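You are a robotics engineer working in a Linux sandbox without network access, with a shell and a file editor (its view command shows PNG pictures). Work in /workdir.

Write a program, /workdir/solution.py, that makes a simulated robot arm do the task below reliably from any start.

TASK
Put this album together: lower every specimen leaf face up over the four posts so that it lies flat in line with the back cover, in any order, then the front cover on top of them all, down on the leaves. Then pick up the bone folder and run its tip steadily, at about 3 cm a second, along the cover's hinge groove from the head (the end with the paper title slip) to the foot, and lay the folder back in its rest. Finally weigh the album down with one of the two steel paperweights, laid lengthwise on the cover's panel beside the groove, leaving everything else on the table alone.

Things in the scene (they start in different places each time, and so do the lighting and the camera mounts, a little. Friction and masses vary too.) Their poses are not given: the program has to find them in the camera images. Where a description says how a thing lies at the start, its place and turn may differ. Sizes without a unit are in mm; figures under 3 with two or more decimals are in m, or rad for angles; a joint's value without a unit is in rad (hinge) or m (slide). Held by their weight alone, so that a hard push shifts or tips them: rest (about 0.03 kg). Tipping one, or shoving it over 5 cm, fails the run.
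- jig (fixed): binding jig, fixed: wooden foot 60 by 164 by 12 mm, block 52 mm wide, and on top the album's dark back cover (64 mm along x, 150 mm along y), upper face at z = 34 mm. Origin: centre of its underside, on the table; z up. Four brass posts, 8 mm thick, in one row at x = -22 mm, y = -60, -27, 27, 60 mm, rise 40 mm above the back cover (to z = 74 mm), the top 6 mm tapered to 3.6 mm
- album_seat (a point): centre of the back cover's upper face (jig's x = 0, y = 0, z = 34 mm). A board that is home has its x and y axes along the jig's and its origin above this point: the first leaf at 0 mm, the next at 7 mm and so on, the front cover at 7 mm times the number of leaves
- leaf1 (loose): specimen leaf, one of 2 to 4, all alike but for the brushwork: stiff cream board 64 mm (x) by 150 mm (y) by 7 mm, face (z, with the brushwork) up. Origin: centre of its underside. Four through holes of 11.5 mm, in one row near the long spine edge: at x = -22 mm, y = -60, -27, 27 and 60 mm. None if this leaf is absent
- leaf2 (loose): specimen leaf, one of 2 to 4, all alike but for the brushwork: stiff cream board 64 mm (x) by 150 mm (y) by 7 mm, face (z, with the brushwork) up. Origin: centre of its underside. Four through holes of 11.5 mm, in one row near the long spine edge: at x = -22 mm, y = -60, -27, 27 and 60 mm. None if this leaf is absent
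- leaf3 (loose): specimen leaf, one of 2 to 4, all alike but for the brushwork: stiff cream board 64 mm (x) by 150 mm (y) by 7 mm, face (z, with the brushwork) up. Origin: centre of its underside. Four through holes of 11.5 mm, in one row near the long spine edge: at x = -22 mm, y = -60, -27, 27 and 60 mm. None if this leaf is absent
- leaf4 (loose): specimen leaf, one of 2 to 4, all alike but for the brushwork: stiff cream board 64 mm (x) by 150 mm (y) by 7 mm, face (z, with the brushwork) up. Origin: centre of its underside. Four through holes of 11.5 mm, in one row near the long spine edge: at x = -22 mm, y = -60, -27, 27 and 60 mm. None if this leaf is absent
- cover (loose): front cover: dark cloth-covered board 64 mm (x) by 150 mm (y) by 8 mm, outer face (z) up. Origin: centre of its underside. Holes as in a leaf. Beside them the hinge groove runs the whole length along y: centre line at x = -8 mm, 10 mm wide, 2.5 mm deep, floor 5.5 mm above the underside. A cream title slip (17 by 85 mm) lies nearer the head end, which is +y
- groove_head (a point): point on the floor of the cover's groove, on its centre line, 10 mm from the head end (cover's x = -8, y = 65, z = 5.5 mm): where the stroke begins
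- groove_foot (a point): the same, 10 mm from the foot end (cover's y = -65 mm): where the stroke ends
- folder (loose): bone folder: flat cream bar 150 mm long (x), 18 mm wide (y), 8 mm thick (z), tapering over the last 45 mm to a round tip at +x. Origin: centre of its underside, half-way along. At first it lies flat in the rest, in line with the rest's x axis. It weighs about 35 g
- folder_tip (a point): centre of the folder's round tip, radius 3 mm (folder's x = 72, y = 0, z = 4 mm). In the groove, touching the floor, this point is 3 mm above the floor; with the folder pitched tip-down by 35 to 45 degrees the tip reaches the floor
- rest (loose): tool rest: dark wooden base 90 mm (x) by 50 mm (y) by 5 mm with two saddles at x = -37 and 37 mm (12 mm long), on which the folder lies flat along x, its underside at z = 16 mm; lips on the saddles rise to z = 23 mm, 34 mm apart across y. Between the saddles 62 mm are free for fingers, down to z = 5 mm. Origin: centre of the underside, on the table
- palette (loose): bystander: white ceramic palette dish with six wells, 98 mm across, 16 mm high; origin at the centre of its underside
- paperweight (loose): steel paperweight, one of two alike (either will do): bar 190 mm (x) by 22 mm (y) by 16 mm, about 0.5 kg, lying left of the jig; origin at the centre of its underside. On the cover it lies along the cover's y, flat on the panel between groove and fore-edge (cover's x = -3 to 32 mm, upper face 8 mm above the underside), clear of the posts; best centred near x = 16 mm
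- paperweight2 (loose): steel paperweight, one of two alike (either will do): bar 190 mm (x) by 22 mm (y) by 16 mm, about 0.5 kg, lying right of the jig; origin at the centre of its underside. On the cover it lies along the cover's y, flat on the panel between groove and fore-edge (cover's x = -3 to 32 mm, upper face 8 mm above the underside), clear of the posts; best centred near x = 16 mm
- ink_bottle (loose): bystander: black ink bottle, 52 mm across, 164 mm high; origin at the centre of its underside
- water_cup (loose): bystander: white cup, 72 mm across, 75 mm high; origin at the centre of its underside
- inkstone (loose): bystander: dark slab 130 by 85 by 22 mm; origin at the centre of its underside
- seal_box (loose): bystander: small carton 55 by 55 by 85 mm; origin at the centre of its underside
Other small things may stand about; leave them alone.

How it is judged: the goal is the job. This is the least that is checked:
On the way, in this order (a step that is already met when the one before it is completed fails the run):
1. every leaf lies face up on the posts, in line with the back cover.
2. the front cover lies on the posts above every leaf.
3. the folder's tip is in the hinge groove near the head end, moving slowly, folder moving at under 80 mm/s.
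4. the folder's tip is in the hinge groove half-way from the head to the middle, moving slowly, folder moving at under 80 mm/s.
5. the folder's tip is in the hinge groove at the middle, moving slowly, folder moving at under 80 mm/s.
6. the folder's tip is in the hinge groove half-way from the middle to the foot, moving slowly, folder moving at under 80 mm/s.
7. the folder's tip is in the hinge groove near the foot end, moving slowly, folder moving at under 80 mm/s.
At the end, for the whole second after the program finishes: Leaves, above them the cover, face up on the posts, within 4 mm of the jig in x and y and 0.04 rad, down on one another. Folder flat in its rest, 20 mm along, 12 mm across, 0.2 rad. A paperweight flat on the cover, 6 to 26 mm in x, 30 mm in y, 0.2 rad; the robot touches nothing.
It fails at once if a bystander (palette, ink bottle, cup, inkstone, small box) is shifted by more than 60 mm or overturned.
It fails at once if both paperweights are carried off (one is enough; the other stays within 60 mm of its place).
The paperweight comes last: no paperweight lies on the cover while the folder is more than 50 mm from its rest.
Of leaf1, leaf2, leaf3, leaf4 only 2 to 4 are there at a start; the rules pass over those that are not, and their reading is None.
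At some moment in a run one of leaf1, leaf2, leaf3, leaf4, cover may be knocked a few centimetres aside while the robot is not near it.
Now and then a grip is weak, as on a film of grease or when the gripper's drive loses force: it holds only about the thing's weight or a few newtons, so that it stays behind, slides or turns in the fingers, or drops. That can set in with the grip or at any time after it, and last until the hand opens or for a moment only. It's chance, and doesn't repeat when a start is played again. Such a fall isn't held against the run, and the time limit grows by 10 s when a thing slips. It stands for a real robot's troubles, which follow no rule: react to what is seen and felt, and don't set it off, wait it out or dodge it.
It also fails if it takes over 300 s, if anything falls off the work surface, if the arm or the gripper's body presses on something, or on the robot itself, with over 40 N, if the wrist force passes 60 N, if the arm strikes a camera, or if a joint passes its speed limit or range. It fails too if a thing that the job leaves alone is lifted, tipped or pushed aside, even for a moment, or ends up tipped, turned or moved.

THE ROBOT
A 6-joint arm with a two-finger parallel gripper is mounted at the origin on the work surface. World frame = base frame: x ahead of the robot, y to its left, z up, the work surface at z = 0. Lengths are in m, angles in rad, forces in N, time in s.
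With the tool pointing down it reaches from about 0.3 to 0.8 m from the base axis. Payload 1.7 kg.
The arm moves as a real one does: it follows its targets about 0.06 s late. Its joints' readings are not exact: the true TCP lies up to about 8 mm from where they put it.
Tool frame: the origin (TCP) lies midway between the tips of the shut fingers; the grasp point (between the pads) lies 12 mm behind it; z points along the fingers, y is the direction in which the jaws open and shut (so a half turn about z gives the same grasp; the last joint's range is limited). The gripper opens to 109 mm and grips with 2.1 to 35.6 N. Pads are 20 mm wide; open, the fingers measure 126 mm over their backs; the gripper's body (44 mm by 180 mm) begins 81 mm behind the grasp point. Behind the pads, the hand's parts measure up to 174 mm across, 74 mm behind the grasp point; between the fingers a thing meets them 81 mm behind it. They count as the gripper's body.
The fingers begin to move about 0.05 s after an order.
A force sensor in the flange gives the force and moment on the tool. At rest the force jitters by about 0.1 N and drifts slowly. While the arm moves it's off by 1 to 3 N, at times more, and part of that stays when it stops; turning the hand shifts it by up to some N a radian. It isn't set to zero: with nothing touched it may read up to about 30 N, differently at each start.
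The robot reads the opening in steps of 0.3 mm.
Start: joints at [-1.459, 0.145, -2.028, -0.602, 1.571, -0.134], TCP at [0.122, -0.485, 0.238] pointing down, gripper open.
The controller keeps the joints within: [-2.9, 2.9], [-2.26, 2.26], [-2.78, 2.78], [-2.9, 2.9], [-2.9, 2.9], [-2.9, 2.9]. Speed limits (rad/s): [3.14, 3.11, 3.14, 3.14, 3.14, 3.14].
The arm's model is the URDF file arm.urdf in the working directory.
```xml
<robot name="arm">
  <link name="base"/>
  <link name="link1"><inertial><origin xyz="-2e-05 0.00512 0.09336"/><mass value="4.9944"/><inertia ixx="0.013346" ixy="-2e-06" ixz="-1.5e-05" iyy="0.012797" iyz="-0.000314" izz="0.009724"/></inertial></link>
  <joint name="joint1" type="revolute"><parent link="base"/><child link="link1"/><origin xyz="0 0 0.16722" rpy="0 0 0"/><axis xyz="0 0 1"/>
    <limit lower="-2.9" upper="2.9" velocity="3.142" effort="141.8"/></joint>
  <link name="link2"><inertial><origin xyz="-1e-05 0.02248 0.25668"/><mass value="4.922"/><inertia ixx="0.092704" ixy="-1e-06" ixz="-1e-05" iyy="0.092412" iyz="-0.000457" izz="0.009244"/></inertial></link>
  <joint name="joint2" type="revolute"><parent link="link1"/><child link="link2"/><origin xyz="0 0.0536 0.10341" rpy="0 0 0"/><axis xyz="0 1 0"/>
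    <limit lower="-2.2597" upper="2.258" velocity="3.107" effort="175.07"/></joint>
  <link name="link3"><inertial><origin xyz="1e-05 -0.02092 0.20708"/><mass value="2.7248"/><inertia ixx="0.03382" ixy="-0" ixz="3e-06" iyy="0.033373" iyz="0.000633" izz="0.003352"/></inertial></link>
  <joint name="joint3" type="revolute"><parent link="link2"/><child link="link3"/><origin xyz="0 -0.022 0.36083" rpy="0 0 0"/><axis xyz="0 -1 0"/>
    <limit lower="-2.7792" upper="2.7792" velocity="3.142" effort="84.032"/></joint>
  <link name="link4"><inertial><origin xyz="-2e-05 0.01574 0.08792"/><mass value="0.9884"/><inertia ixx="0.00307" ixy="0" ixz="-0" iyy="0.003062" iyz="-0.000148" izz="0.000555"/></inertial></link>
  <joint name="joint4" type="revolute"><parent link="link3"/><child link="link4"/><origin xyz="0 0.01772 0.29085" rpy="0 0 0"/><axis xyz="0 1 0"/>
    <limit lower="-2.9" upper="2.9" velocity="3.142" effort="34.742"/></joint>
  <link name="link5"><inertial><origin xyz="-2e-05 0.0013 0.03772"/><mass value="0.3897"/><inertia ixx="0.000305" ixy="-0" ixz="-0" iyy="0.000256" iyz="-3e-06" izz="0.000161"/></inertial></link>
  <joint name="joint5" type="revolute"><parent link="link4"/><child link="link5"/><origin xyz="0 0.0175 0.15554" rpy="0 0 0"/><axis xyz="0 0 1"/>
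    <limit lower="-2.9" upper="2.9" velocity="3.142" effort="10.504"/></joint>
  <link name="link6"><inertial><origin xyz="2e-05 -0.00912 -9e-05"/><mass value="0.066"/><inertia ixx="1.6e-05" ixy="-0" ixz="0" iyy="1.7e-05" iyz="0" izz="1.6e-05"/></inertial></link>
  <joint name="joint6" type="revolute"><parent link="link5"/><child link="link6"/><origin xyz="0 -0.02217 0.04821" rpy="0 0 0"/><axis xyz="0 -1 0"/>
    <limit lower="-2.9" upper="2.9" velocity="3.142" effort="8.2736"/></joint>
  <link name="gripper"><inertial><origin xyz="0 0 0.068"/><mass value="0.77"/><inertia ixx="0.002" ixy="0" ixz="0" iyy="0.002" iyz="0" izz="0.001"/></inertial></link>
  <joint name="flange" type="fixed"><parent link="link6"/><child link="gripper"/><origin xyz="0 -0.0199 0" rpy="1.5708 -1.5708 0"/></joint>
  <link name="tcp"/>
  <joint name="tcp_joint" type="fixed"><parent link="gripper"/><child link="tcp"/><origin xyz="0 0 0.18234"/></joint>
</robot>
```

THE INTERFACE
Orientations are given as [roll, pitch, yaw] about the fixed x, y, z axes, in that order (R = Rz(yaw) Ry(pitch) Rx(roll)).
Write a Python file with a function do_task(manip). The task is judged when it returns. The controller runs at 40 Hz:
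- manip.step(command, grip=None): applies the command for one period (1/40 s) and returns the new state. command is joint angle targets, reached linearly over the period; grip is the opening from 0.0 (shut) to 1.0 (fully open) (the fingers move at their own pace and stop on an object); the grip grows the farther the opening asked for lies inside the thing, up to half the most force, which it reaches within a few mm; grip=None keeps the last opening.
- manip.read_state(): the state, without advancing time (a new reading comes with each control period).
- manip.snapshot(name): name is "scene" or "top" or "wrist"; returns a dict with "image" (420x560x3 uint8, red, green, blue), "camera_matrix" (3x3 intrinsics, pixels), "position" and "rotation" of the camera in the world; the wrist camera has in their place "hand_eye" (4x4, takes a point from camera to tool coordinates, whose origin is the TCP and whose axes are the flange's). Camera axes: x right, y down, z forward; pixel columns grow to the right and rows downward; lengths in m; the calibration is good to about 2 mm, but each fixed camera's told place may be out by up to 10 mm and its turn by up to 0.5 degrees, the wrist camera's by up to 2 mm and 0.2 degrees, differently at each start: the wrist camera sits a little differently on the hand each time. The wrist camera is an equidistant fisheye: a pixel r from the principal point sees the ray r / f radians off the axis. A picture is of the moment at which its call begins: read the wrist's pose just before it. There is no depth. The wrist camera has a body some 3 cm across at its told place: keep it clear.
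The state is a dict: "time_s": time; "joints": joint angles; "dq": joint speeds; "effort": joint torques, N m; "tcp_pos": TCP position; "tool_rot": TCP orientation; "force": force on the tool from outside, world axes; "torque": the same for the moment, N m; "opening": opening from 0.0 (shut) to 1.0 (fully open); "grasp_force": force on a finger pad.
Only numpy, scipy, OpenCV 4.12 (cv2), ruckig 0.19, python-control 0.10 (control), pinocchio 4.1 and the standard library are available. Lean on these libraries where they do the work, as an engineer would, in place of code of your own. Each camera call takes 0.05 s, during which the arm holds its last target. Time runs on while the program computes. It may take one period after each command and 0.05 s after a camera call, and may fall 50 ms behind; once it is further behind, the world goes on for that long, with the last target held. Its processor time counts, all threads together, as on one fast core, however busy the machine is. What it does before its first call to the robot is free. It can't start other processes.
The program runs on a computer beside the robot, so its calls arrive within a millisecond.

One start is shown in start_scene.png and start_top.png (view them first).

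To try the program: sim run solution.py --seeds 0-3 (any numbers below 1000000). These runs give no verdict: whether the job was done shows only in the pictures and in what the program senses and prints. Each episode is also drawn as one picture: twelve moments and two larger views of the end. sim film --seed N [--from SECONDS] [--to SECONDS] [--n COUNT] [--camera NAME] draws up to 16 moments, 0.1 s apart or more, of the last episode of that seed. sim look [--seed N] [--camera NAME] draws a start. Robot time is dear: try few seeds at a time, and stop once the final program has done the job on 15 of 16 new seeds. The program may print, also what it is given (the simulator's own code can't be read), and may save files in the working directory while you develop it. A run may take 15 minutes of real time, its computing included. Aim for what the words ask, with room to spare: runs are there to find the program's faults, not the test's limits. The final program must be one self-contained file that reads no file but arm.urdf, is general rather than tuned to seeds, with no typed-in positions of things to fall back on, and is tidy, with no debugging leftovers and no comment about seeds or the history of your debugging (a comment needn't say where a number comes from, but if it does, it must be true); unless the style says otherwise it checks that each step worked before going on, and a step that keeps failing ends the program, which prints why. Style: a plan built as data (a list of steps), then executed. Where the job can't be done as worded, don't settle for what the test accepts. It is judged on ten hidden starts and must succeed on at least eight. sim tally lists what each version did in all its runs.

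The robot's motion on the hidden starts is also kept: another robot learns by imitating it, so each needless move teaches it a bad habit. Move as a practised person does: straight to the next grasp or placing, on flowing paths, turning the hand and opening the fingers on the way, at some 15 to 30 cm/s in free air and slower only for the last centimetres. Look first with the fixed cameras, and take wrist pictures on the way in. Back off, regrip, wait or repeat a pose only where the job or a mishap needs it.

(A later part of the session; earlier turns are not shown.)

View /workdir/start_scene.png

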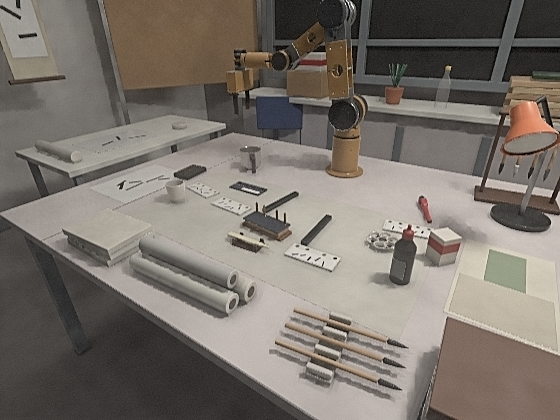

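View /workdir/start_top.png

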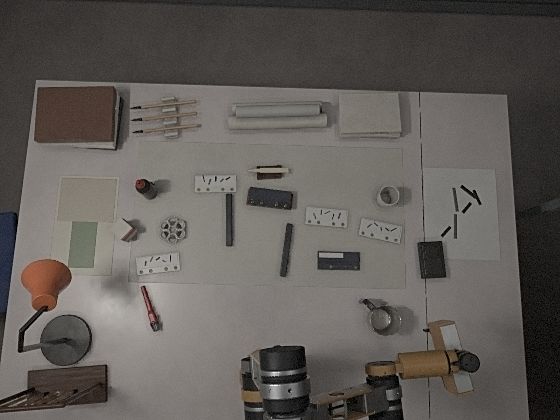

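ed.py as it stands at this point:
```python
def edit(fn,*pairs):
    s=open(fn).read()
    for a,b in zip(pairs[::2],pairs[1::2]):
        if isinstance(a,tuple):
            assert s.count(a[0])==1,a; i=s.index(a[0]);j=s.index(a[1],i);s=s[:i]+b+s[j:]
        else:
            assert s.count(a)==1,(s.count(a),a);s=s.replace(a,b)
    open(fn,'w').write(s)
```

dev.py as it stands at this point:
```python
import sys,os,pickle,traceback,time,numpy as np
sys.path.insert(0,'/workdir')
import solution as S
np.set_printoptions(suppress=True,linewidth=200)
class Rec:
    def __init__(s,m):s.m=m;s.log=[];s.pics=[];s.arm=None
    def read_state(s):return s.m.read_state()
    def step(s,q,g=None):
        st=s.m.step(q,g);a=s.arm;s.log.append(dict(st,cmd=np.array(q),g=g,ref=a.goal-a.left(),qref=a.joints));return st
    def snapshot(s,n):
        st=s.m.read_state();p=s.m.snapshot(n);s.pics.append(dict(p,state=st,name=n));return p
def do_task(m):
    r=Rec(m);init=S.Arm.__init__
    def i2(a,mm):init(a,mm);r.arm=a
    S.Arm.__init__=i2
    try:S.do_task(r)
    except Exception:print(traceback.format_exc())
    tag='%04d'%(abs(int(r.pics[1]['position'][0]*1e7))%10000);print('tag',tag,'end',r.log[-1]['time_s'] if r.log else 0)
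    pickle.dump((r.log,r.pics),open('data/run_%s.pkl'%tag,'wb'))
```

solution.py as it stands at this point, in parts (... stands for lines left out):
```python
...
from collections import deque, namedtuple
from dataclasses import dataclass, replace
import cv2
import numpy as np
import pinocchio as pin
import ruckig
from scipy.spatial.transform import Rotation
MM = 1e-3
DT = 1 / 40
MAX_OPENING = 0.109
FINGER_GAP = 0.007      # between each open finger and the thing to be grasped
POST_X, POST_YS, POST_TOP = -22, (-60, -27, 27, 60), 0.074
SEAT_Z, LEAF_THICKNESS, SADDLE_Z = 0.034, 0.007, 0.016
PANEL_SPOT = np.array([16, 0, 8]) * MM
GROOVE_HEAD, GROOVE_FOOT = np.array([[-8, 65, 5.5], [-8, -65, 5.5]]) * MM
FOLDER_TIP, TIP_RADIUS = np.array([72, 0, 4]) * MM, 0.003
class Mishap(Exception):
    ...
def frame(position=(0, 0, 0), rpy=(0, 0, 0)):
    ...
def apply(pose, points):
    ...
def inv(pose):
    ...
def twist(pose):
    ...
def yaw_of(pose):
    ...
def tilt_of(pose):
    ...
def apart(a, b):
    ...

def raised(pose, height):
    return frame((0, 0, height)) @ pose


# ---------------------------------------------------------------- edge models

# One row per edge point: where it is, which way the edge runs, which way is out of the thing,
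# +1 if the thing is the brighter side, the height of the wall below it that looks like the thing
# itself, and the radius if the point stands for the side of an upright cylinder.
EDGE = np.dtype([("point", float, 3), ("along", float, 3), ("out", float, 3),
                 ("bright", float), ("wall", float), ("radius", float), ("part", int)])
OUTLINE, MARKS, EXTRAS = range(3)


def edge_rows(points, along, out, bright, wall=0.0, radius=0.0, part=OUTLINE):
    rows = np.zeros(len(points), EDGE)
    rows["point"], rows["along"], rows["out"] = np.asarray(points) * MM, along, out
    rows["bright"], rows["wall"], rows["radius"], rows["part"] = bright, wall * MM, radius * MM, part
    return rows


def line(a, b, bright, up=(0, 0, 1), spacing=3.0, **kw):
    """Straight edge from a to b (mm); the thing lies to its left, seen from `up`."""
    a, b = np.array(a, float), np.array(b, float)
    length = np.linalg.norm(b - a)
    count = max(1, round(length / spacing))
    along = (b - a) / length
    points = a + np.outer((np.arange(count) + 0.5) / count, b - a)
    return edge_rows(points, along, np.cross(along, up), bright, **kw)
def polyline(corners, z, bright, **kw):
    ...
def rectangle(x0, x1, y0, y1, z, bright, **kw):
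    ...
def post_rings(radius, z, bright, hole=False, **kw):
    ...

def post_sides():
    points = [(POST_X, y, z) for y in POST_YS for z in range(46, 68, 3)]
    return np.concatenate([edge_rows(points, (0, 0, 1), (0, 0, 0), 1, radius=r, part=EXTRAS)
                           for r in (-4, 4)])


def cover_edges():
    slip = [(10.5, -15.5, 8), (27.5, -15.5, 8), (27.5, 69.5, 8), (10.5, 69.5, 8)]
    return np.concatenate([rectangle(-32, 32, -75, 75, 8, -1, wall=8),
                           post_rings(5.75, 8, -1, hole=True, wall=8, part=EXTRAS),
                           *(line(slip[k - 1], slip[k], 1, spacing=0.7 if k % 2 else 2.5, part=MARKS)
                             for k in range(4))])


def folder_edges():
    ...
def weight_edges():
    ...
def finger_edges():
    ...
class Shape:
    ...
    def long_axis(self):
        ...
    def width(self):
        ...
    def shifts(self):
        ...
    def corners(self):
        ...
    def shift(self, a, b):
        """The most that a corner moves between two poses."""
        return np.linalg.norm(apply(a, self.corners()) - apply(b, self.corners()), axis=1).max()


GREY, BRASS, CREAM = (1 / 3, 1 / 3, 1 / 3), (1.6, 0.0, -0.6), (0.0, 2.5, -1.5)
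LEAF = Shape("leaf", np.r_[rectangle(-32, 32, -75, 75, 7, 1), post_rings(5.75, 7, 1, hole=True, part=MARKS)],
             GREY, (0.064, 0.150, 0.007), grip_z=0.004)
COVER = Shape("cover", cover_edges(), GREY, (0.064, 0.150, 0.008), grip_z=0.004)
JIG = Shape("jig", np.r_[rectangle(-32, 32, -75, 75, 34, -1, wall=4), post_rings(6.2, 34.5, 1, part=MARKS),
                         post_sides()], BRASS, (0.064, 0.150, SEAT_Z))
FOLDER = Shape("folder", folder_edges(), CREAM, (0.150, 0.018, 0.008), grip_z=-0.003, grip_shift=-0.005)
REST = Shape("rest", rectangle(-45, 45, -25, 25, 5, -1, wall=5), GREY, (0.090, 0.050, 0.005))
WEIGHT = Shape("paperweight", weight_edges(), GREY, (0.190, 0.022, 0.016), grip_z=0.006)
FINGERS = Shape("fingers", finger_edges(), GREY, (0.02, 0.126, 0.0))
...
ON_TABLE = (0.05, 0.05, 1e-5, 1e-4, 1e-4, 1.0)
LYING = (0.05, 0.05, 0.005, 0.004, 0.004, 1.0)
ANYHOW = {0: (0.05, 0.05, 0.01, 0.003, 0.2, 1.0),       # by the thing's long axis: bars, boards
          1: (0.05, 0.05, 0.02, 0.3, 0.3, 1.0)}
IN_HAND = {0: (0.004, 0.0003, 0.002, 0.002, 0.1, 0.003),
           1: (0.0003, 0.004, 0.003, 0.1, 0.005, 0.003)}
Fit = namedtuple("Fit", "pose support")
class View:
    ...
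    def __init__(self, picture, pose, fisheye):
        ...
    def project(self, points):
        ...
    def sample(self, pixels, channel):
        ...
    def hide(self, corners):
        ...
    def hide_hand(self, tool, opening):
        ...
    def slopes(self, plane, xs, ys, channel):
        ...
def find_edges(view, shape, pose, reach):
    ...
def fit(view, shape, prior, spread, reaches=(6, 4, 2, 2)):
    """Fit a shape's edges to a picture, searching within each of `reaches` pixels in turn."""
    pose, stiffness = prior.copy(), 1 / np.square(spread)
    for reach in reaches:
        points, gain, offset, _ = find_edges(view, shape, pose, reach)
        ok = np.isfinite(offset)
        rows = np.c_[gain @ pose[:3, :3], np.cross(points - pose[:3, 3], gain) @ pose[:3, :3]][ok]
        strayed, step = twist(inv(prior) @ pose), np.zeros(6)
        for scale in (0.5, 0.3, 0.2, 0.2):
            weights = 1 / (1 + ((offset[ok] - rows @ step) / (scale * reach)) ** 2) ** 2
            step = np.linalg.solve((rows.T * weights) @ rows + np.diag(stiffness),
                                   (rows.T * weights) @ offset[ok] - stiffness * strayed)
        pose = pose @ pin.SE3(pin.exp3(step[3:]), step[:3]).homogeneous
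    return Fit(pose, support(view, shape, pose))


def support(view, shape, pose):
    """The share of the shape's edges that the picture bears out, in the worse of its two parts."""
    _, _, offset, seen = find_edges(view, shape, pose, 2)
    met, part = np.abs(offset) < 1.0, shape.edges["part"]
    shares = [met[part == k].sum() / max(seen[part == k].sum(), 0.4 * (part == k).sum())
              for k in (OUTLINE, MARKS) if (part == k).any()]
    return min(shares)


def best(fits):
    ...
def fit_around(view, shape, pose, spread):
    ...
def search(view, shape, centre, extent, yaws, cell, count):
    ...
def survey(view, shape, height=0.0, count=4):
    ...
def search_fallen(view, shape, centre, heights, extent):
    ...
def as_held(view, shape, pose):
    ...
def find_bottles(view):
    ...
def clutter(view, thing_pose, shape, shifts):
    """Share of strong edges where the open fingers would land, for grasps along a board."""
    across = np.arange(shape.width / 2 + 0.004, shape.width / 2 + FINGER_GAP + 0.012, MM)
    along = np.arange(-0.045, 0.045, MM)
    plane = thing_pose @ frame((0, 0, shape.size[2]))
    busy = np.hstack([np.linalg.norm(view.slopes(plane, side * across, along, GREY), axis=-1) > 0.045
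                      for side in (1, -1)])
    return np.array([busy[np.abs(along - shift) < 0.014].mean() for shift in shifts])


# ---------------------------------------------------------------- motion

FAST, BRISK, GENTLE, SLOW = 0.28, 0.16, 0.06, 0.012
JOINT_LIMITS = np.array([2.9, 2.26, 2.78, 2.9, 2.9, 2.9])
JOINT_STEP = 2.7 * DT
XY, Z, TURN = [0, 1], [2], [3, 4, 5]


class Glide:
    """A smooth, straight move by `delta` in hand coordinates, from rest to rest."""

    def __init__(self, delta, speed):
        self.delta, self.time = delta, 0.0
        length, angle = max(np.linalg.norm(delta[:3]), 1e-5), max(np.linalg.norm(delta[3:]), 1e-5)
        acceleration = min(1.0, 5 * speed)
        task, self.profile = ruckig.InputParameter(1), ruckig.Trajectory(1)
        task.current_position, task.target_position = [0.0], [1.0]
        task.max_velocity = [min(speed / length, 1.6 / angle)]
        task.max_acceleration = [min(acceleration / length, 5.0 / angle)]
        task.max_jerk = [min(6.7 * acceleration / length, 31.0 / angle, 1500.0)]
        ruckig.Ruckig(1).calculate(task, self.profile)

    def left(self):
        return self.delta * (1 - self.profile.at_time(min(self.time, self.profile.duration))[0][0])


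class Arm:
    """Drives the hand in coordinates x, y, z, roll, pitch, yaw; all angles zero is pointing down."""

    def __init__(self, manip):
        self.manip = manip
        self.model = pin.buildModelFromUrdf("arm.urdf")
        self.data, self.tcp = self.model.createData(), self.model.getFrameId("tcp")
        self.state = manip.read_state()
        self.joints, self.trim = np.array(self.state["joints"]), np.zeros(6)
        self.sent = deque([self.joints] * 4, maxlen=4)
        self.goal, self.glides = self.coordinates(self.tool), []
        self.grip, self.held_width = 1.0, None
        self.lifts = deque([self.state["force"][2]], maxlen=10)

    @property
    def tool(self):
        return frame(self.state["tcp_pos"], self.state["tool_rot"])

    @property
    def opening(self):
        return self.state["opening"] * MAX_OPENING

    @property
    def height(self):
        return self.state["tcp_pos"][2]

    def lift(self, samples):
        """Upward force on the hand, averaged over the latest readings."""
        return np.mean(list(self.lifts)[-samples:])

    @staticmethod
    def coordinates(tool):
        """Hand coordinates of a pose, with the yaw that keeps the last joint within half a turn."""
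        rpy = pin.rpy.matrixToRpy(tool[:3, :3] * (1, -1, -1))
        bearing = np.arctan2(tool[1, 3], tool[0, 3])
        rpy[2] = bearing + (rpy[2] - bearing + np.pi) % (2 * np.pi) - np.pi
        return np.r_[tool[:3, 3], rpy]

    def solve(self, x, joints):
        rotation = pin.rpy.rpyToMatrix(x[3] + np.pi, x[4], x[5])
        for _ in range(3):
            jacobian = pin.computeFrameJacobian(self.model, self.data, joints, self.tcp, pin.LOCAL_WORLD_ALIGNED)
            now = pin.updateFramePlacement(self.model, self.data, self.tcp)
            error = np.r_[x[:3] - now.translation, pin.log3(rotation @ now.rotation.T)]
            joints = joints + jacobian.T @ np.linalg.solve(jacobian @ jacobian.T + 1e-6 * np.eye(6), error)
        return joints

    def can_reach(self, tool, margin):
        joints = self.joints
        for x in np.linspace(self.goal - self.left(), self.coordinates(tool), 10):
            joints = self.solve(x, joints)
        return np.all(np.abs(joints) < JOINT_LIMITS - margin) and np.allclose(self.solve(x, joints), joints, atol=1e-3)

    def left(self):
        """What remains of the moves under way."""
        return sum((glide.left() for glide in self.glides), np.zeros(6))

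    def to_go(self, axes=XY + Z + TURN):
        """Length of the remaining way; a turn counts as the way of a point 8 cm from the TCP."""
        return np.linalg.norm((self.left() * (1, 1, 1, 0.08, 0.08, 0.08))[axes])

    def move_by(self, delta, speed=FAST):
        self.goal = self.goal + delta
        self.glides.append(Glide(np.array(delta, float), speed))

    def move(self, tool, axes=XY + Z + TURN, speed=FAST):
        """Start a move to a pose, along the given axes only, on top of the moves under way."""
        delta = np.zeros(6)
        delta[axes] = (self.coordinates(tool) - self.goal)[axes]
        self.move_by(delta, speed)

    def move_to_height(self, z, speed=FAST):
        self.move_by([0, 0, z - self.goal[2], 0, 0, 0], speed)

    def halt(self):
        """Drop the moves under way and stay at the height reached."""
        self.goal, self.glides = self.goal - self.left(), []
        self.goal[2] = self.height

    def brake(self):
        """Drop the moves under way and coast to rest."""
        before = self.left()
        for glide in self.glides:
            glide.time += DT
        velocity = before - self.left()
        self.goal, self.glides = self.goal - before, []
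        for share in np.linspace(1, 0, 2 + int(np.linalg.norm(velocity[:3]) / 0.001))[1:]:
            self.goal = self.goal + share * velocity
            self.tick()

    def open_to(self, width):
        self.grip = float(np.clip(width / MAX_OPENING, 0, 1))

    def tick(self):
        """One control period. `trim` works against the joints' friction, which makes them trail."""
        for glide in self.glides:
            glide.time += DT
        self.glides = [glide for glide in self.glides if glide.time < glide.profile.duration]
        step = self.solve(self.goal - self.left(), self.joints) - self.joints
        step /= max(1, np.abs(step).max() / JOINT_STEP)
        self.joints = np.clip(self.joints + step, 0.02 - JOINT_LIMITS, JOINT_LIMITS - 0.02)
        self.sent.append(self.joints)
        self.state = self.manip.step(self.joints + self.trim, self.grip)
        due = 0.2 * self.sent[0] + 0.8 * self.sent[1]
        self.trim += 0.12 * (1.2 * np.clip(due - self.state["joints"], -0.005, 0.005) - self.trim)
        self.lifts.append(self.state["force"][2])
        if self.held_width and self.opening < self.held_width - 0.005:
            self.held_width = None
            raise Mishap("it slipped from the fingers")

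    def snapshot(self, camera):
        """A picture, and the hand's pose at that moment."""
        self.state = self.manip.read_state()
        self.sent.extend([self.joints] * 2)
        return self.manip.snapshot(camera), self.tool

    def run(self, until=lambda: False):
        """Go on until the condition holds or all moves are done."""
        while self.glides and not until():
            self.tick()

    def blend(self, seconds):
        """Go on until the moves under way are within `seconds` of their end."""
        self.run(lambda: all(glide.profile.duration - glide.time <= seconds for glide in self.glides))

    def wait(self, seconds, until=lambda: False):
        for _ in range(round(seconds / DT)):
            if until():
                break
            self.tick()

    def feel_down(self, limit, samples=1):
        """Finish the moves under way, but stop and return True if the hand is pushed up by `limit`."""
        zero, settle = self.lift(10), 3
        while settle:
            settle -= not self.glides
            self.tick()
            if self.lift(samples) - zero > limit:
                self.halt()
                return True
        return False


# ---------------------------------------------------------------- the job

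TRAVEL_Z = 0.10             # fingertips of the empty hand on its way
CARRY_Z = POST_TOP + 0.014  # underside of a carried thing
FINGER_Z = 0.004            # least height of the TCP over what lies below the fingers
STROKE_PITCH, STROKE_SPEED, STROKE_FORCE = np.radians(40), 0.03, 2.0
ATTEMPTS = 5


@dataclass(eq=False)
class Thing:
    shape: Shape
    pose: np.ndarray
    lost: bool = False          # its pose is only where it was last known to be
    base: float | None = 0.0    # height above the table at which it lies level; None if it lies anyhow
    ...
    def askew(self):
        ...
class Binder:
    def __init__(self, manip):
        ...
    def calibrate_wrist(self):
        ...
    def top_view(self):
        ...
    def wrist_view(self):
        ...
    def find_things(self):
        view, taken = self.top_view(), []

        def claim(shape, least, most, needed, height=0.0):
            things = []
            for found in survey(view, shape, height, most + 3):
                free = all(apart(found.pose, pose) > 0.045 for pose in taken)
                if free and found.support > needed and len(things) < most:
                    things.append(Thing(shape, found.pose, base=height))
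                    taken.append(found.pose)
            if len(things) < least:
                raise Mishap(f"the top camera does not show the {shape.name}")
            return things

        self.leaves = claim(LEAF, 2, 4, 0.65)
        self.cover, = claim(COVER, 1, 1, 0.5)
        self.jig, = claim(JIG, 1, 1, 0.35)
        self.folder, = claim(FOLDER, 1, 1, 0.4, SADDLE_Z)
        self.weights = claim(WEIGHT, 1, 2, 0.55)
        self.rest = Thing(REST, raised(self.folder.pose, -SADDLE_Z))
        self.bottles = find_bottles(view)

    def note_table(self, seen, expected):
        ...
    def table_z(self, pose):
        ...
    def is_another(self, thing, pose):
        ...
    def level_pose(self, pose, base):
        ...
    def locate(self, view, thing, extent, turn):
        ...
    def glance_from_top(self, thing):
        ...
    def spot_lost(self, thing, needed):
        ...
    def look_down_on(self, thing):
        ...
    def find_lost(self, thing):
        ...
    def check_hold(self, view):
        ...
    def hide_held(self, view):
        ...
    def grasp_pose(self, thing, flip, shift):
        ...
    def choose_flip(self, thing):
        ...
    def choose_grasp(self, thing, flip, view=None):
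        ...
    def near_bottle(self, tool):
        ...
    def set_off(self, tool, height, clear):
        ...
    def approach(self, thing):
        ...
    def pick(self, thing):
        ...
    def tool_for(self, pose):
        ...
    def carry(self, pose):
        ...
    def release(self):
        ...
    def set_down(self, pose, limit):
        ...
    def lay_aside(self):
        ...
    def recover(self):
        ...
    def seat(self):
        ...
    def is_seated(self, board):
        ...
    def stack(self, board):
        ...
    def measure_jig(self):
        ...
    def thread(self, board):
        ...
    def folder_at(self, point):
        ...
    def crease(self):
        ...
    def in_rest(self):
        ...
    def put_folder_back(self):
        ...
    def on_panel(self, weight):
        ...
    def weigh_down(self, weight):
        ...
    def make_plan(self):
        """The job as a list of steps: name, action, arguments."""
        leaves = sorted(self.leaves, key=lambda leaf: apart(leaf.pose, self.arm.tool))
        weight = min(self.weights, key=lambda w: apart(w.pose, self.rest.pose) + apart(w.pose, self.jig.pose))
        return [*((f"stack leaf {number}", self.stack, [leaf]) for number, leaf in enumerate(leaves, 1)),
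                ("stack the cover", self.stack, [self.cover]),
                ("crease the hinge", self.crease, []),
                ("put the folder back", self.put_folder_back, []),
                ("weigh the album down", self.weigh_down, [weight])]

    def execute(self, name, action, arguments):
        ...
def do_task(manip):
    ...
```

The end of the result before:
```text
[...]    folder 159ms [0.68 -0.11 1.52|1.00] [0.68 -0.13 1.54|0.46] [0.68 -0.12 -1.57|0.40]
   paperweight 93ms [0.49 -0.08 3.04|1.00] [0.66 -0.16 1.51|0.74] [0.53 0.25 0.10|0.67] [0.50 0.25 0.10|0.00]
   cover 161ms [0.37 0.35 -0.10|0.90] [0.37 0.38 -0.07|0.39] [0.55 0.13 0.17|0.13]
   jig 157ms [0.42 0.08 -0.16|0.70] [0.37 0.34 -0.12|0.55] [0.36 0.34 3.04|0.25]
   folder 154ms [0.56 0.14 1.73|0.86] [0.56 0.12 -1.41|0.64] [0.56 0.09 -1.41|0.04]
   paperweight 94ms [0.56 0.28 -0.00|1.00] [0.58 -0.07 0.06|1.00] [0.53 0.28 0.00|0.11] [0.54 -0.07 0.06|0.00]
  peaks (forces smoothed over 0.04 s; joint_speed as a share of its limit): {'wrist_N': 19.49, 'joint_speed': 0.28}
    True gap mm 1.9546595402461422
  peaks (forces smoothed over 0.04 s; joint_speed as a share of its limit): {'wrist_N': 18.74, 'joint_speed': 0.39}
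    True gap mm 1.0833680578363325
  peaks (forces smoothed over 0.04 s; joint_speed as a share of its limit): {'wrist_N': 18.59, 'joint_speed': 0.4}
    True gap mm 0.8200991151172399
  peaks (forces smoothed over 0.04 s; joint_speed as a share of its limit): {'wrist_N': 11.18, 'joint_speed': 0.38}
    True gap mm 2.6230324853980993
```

```bash
cd /workdir; cat > t4.py <<'E'
import solution as S,dbg,cv2,numpy as np
from solution import *
np.set_printoptions(precision=1,suppress=True,linewidth=200)
log,pics,view=dbg.load(S,'6772');ims=[]
for i in (17,18,19):
    v=view(i);r=fit_around(v,COVER,frame((.498,.362,-.006),(0,0,.29)),ON_TABLE);print(i,r.pose[:3,3]*1e3,r.support)
    r=fit(v,COVER,r.pose,LYING,(3,2,2));print(i,r.pose[:3,3]*1e3,r.support)
    ims.append(dbg.draw(S,v,COVER,r.pose,4)[350:1250,950:1450])
cv2.imwrite('pics/a.png',np.hstack(ims))
E
python3 t4.py
```

View /workdir/pics/a.png

```text
17 [499.7 362.   -6. ] 0.5845070422535211
17 [499.4 362.   -4.5] 0.5070422535211268
18 [499.5 360.9  -6. ] 0.647887323943662
18 [499.1 361.5  -3.9] 0.6056338028169014
19 [499.5 361.   -6. ] 0.6549295774647887
19 [499.3 361.2  -5. ] 0.6549295774647887
```

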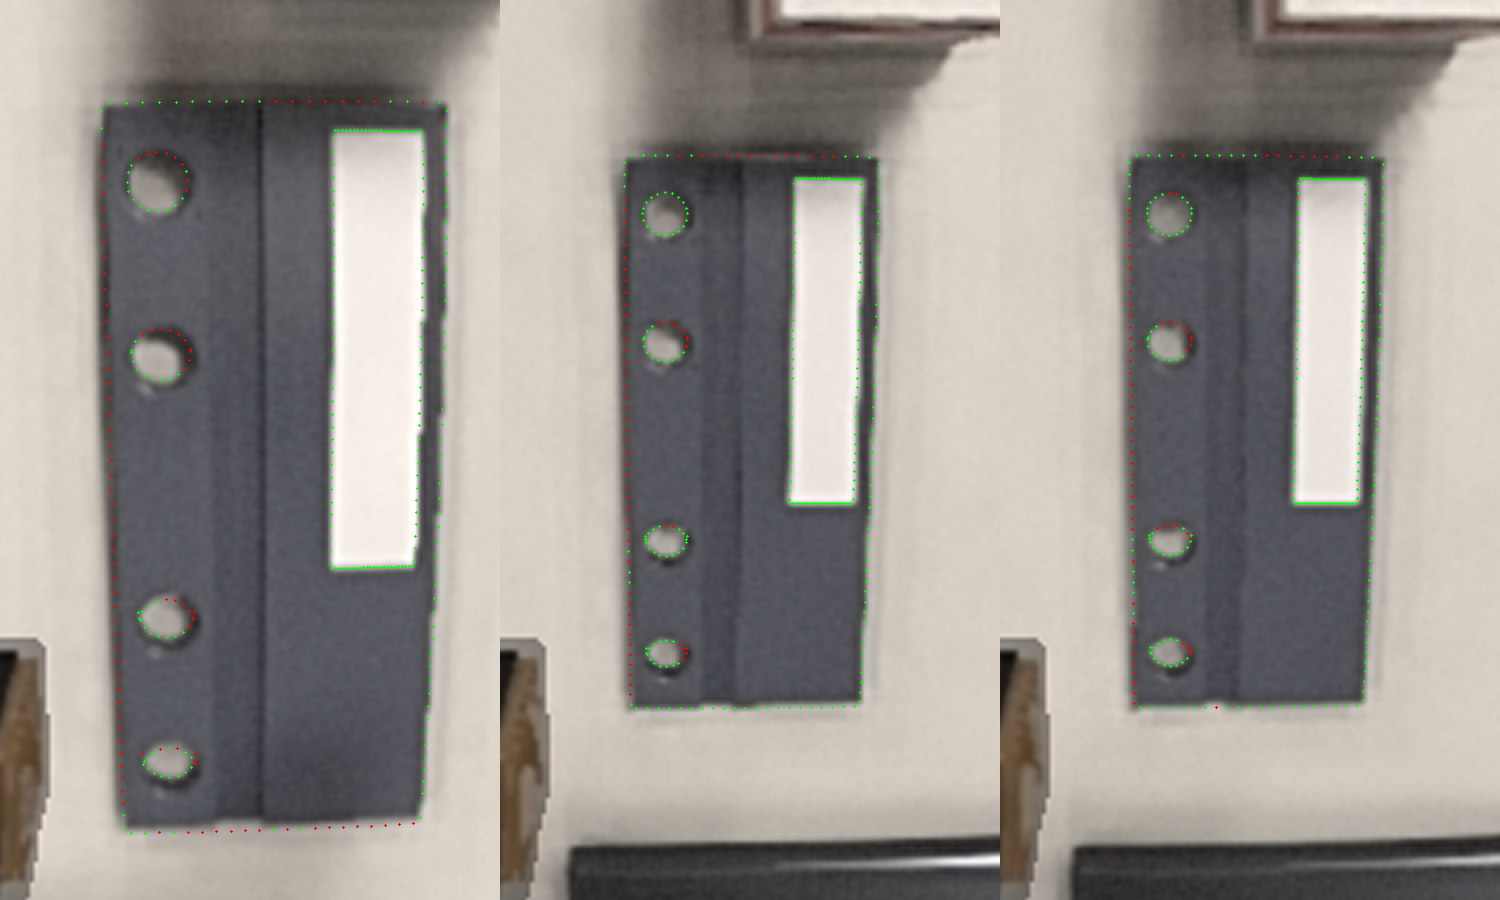

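```bash
cd /workdir; python3 - <<'E'
from ed import edit
edit('solution.py',
('# One row per edge point','def line('),'''# One row per edge point: where it is, which way the edge runs, which way is out of the thing,
# +1 if the thing is the brighter side, the height of the wall below it that looks like the thing
# itself, the radius if the point stands for the side of an upright cylinder, and its weight in a fit.
EDGE = np.dtype([("point", float, 3), ("along", float, 3), ("out", float, 3), ("bright", float),
                 ("wall", float), ("radius", float), ("trust", float), ("part", int)])
OUTLINE, MARKS, EXTRAS = range(3)   # a match needs both outline and marks; extras only steady it


def edge_rows(points, along, out, bright, wall=0.0, radius=0.0, trust=1.0, part=OUTLINE):
    rows = np.zeros(len(points), EDGE)
    rows["point"], rows["along"], rows["out"] = np.asarray(points) * MM, along, out
    rows["bright"], rows["wall"], rows["radius"] = bright, wall * MM, radius * MM
    rows["trust"], rows["part"] = trust, part
    return rows


''',
'''def cover_edges():
''','''def cover_edges():
    """Shadows blur the dark board's own edges, so the title slip counts most."""
''',
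'rectangle(-32, 32, -75, 75, 8, -1, wall=8),','rectangle(-32, 32, -75, 75, 8, -1, wall=8, trust=0.25),',
'hole=True, wall=8, part','hole=True, wall=8, trust=0.25, part',
'weights = 1 / (1 + (','weights = shape.edges["trust"][ok] / (1 + (',
'''    _, _, offset, seen = find_edges(view, shape, pose, 2)
    met, part = np.abs(offset) < 1.0, shape.edges["part"]
''','''    _, gain, offset, seen = find_edges(view, shape, pose, 2)
    shadowed = (shape.edges["wall"] > 0) & (shape.edges["bright"] < 0)
    met = np.abs(offset) < np.maximum(1.0, shadowed * 0.0012 * np.linalg.norm(gain, axis=1))
    part = shape.edges["part"]
''',
'''    base: float | None''','''    support: float = 1.0        # how clearly the top camera showed it
    base: float | None''',
'Thing(shape, found.pose, base=height)','Thing(shape, found.pose, support=found.support, base=height)',
'claim(WEIGHT, 1, 2, 0.55)','claim(WEIGHT, 1, 3, 0.5)',
'''        weight = min(self.weights, key=''','''        clear = [w for w in self.weights if w.support > self.weights[0].support - 0.12]
        weight = min(clear, key=''',
'FINGER_Z = 0.004 ','FINGER_Z = 0.005 ',
)
s=open('solution.py').read().replace('grip_z=0.004','grip_z=0.005');open('solution.py','w').write(s)
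E
python3 t4.py; sim run dev.py --seeds 2-5 > out.txt; grep -vE "costs|   at " out.txt
```

```text
17 [499.7 362.   -6. ] 0.6126760563380281
17 [499.4 362.   -4.2] 0.6056338028169014
18 [499.6 360.9  -6. ] 0.647887323943662
18 [499.1 361.6  -3.3] 0.6126760563380281
19 [499.5 361.   -6. ] 0.6619718309859155
19 [499.1 361.4  -3.7] 0.6408450704225352
seed 2: ran (44.7 s, 0.75 s of it while the program computed)
  peaks (forces smoothed over 0.04 s; joint_speed as a share of its limit): {'wrist_N': 15.28, 'joint_speed': 0.48}
  printed:
      0.1 s  stack leaf 1
       look leaf 1.0 [-12.5  -2.   -5.9  -2.4  -0.1   7. ] 0.083
       inhand 0.7 [ 0.3 -0.5  0.8  0.1 -0.1 -2.9] 0.0636 17.8
       hold leaf 0.99
       jig 0.8 [-1.9 -4.3 -0.6 -0.5  0.1  3.6]
       seat True [-0.5 -0.1  1.3 -0.   0.8 -0.4]
       placed 1.0 [ 0.  -0.2  1.4 -9.4  2.3 -0.6]
      7.4 s  stack leaf 2
       look leaf 1.0 [-1.1 -0.5 -0.4 -0.4  0.5  8.1] 0.081
       inhand 0.7 [ 0.3  0.   0.7  0.3 -0.2  0.3] 0.0636 17.8
       hold leaf 1.0
       seat True [-0.5  0.   0.6 -0.   1.8  0.1]
       placed 0.99 [ 0.1 -0.1  0.5 -7.3  6.1 -0.9]
     12.6 s  stack leaf 3
       look leaf 0.99 [-1.9 -1.  -1.7 -0.8  0.4  1.3] 0.081
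       inhand 0.7 [ 0.2 -0.   0.6  0.3 -0.2 -0.1] 0.0636 17.8
       hold leaf 1.0
       seat False [-0.2 -0.   0.2 -0.2  0.8  0.1]
       placed 1.0 [ -0.2  -0.2  -0.1 -10.1   4.9  -0.7]
     18.5 s  stack the cover
       look cover 0.58 [-6.7 -5.9  1.1  0.1 -0.2 -2.4] 0.081
       inhand 0.8 [ 0.1 -0.4  0.2  0.  -0.1  1.6] 0.0633 17.8
       hold cover 1.0
       seat True [ 0.2  0.   1.9 -0.  -0.7  0.1]
       placed 1.0 [ 0.7  0.1  2.2 -0.6 -1.1 -1.1]
     25.0 s  crease the hinge
       look folder 0.88 [-5.8  3.3 -0.2 -0.   0.   4.2] 0.08
       inhand 0.85 [-0.1 -0.1  0.  -0.  -0.  -4. ] 0.0178 17.8
       hold folder 0.5
       slip? 0.8 [  0.    0.3  -1.4   0.4 -26.1   0.7]
       cover 0.97 [ 0.8 -1.4 -0.3  0.   0.1  3.8]
       groove True -0.0025
       sunk 0.0010217586660469155
       hold folder 0.39
       slip? 0.51 [ -0.7  -0.    0.2   0.  -26.2   0. ]
     34.5 s  put the folder back
       hold folder 0.82
       rest 0.87 [-2.8  2.2 -0.2  0.   0.  46.2]
       set down False -0.0006
       folder 0.88 [-0.3 -0.7 -0.  -0.  -1.4  3.1]
     37.4 s  weigh the album down
       look paperweight 1.0 [-3.4 -1.8 -0.8 -0.   0.   7.8] 0.083
       inhand 0.92 [ 0.4  0.1 -0.  -0.   0.  -0.2] 0.0218 17.8
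       set down False -0.0004
       weight 0.5 [ 0.1 -0.2 -0.  -0.  -0.  -7. ]
    The album is bound.
    tag 6772 end 43.35
seed 3: ran (49.57 s, 0.74 s of it while the program computed)
  peaks (forces smoothed over 0.04 s; joint_speed as a share of its limit): {'wrist_N': 7.38, 'joint_speed': 0.64}
  printed:
      0.1 s  stack leaf 1
       look leaf 1.0 [-6.5  8.3 -6.4 -1.2  0.3 11.2] 0.081
       inhand 0.91 [ 0.  -0.4 -0.1  0.1  0.  -0.1] 0.0636 17.8
       hold leaf 0.97
       jig 0.79 [1.6 0.  0.7 0.4 0.8 5.8]
       seat False [-0.3 -0.   0.4  0.3  0.2 -0.3]
       placed 0.93 [-0.3  0.   0.4  5.3 -1.7 -0.4]
      9.3 s  stack leaf 2
       look leaf 1.0 [-0.9 -2.7  0.9 -0.6  0.4  7.8] 0.081
       inhand 0.96 [ 0.1 -0.2 -0.  -0.1  0.   0. ] 0.0636 17.8
       hold leaf 0.94
       seat False [-0.1  0.   0.3  0.1  0.3  0. ]
       placed 0.93 [-0.   0.1  0.1  5.2 -0.1  0.2]
     16.5 s  stack leaf 3
       look leaf 1.0 [ 0.1 -1.7  0.  -1.1  0.5  6.9] 0.082
       inhand 0.92 [ 0.1  0.  -0.2 -0.2  0.1 -0.2] 0.0633 17.8
       hold leaf 0.94
       seat False [-0.2  0.   0.2  0.2  0.6  0. ]
       placed 0.95 [-0.2  0.1  0.3  5.4  1.9 -0.6]
     23.8 s  stack the cover
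       look cover 0.93 [ 0.8  7.2  2.1  0.3 -0.2 -4.9] 0.081
       inhand 0.97 [-0.1 -0.4 -0.2  0.2  0.   0.1] 0.0633 17.8
       hold cover 1.0
       seat True [-0.2  0.1  1.   0.3  0.9 -0. ]
       placed 1.0 [ 0.4 -0.2  1.1 -0.1 -0.6  0.6]
     29.6 s  crease the hinge
       look folder 0.92 [ 3.   0.4  0.3 -0.  -0.  10.8] 0.081
       inhand 0.65 [-0.2  0.   0.   0.  -0.  -0.6] 0.0178 17.8
       hold folder 0.64
       slip? 0.7 [-0.2  0.  -0.7 -0.  -8.2 -0.1]
       cover 0.97 [ 1.3 -1.2  0.1  0.1  0.   0.1]
       groove True -0.0031
       sunk 0.0006227176660734525
       hold folder 0.39
       slip? 0.45 [ -0.3   0.   -0.4  -0.  -56.1  -0.4]
     39.4 s  put the folder back
       hold folder 0.75
       rest 0.95 [-1.7  3.9  0.3  0.   0.  12.9]
       set down False -0.0001
       folder 0.86 [-0.  -0.   0.   0.  -0.9 -1. ]
     42.0 s  weigh the album down
       look paperweight 0.56 [-1.3  0.4  1.6  0.   0.  88.8] 0.086
       inhand 0.48 [-0.3  0.9  0.  -0.  -0.  -0.6] 0.0224 17.1
       set down False -0.0006
       weight 0.5 [  0.7   1.9  -0.    0.   -0.  -23.4]
    The album is bound.
    tag 2415 end 48.2167
seed 4: ran (54.71 s, 0.83 s of it while the program computed)
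  peaks (forces smoothed over 0.04 s; joint_speed as a share of its limit): {'wrist_N': 7.39, 'joint_speed': 0.39}
  printed:
      0.1 s  stack leaf 1
       look leaf 0.99 [ 8.   2.  -6.2  0.9  0.3  9.1] 0.082
       inhand 0.84 [-0.  -0.4  0.3  0.3 -0.2  0.3] 0.0636 17.8
       hold leaf 1.0
       jig 0.77 [-4.1 -1.2  1.2 -0.4 -0.2 12.8]
       seat False [-0.6 -0.   0.1  0.   1.3  0.2]
       placed 0.99 [-0.7 -0.1 -0.2 -7.7  7.4  0.2]
      7.6 s  stack leaf 2
       look leaf 1.0 [ 2.   0.2 -0.6  0.8 -0.2  5.7] 0.082
       inhand 0.83 [-0.1 -0.3  0.1  0.3 -0.1  1. ] 0.0636 17.8
       hold leaf 0.99
       seat False [-0.2 -0.   0.4 -0.2  0.4  0. ]
       placed 0.99 [-0.2  0.   0.2 -6.   6.1 -0.8]
     14.2 s  stack leaf 3
       look leaf 1.0 [ 0.   1.1 -0.9  0.9 -0.1 13.1] 0.082
       inhand 0.72 [-0.1 -0.2  0.1  0.4 -0.1 -0.2] 0.0636 17.8
       hold leaf 0.99
       seat False [-0.2  0.   0.2  0.1  0.6  0.1]
       placed 0.99 [-0.3  0.3  0.3 -2.4  6.5  1.3]
     19.9 s  stack leaf 4
       look leaf 0.99 [-6.3 -0.2 -0.2 -0.6  0.5  3.1] 0.082
       inhand 0.78 [-0.1  0.3 -0.2 -0.2  0.1  0.1] 0.0636 17.8
       hold leaf 1.0
       seat False [-0.2 -0.   0.2  0.1  0.6 -0.1]
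       placed 1.0 [-0.2 -0.1 -0.2  1.7  7.6 -0.2]
     26.2 s  stack the cover
       look cover 0.96 [-7.8  0.1  1.9  0.3 -0.4  8.3] 0.081
       inhand 0.84 [-0.1  0.1 -0.1  0.1 -0.   0.4] 0.0633 17.8
             it slipped from the fingers
     29.8 s  stack the cover
       spot [(0.99, array([ 0.437,  0.357, -0.004,  0.015, -0.014,  0.206]))]
       level 0.0 0.989010989010989
       look cover 0.95 [-0.1 -0.  -0.   0.3 -0.3  0.1] 0.044
       inhand 0.8 [-0.1  0.1  0.   0.1 -0.1 -0.7] 0.0633 17.8
       hold cover 1.0
       seat False [ 0.4 -0.   1.  -0.2 -1.6 -0. ]
       placed 1.0 [ 0.4 -0.   1.1  6.   2.5 -0. ]
     34.7 s  crease the hinge
       look folder 0.9 [-1.4  3.6 -0.9  0.  -0.  12.8] 0.08
       inhand 0.7 [-0.1 -0.   0.   0.  -0.   1.4] 0.0178 17.8
       hold folder 0.45
       slip? 0.59 [ -1.9  -0.2   0.1   0.3 186.1  -0.8]
       cover 0.88 [ 1.4 -2.7 -0.1  0.1  0.1  3.1]
       groove True -0.0031
       sunk -0.0001399406558133968
       hold folder 0.48
       slip? 0.59 [ -0.3   0.1  -0.9  -0.2 -69.2   0.3]
     44.4 s  put the folder back
       hold folder 0.37
       slip? 0.46 [ -0.1   0.2  -1.2  -0.2 -68.6   0.4]
       rest 1.0 [-7.8  3.  -0.9  0.  -0.  15.5]
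       set down False -0.0002
       folder 0.62 [ 0.1  0.   0.1  0.  -3.2  4.5]
     47.5 s  weigh the album down
       look paperweight 1.0 [-2.6  0.3  0.6 -0.   0.  13.7] 0.085
       inhand 0.89 [ 0.3  0.1 -0.  -0.   0.   1.3] 0.0218 17.8
       set down False -0.0001
       weight 0.48 [-0.2 -0.4 -0.  -0.  -0.  -9.5]
    The album is bound.
    tag 6176 end 53.3583
seed 5: ran (50.12 s, 0.94 s of it while the program computed)
  peaks (forces smoothed over 0.04 s; joint_speed as a share of its limit): {'wrist_N': 12.28, 'joint_speed': 0.48}
  printed:
      0.1 s  stack leaf 1
       look leaf 0.99 [ 1.   2.4 -5.7 -0.3  1.  15.9] 0.083
       inhand 0.73 [ 0.3 -0.6  0.5  0.3 -0.1  0. ] 0.0636 17.8
       hold leaf 1.0
       jig 0.79 [-3.8 -3.5  1.  -0.2  0.   6.6]
       seat False [-0.7  0.   0.2  0.2  1.4 -0.1]
       placed 1.0 [-0.7  0.1 -0.4 -8.2 10.6 -0.2]
      7.7 s  stack leaf 2
       look leaf 1.0 [ 0.1  1.  -1.2 -0.8  0.6 17.8] 0.082
       inhand 0.75 [ 0.1 -0.3  0.1  0.3 -0.1 -0.2] 0.0636 17.8
       hold leaf 0.98
       seat False [-0.1  0.1  0.4  0.2  0.4  0. ]
       placed 0.99 [-0.1  0.1  0.1 -4.4  3.9 -0. ]
     13.7 s  stack leaf 3
       look leaf 1.0 [-5.1 -2.3 -0.3 -1.5  0.6  7.2] 0.081
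       inhand 0.62 [ 0.1  0.1 -0.3 -0.2  0.1 -0.5] 0.0636 17.8
       hold leaf 1.0
       seat False [-0.1 -0.1  0.2  0.   0.6 -0.2]
       placed 1.0 [-0.2 -0.1  0.1  4.1  4.8 -1.5]
     19.5 s  stack the cover
       look cover 0.98 [-6.2 -4.4  1.8  0.3 -0.3  6. ] 0.081
       inhand 1.0 [-0.   0.2 -0.2  0.1  0.  -1. ] 0.0633 17.8
       hold cover 1.0
       seat True [-0.1  0.1  1.6  0.1  0.8  0.4]
       placed 1.0 [0.6 0.2 1.7 8.8 1.  0.6]
     26.0 s  crease the hinge
       look folder 0.96 [-1.6  3.  -0.2  0.  -0.  11.8] 0.08
       inhand 0.8 [-0.  -0.2  0.   0.  -0.  -2.2] 0.0178 17.8
             it slipped from the fingers
     28.6 s  crease the hinge
       spot [(0.92, array([ 0.522, -0.032,  0.01 , -0.002, -0.172,  1.318]))]
       level 0.016 0.92
       look folder 0.9 [ -0.7   0.3   2.    0.1  66.7 -11.7] 0.081
       inhand 0.9 [-0.  -0.  -0.  -0.   0.   9.9] 0.0171 17.8
       hold folder 0.78
       cover 0.9 [ 1.  -2.1 -0.1  0.1  0.   3.1]
       groove True 0.0024
       sunk 0.0017826641650981816
       hold folder 0.48
       slip? 0.59 [  0.6   0.1  -0.2  -1.2 -67.    0.3]
     40.3 s  put the folder back
       hold folder 0.84
       rest 0.9 [ 5.4 -0.3 -0.2  0.  -0.  40.2]
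       set down True 0.0004
       folder 0.84 [  0.2  -0.3  -0.   -0.   -0.4 -16.9]
     42.8 s  weigh the album down
       look paperweight 1.0 [-2.7  0.6  0.1 -0.  -0.   5.7] 0.084
       inhand 0.86 [ 0.5  0.1 -0.   0.   0.   1.8] 0.0218 17.8
       set down False -0.0006
       weight 0.5 [ 0.  -0.2 -0.  -0.  -0.  -5. ]
    The album is bound.
    tag 7715 end 48.7667
seed 2 drawn, picture: /workdir/pics/film_22_2.png
seed 3 drawn, picture: /workdir/pics/film_22_3.png
seed 4 drawn, picture: /workdir/pics/film_22_4.png
seed 5 drawn, picture: /workdir/pics/film_22_5.png
4 run
```

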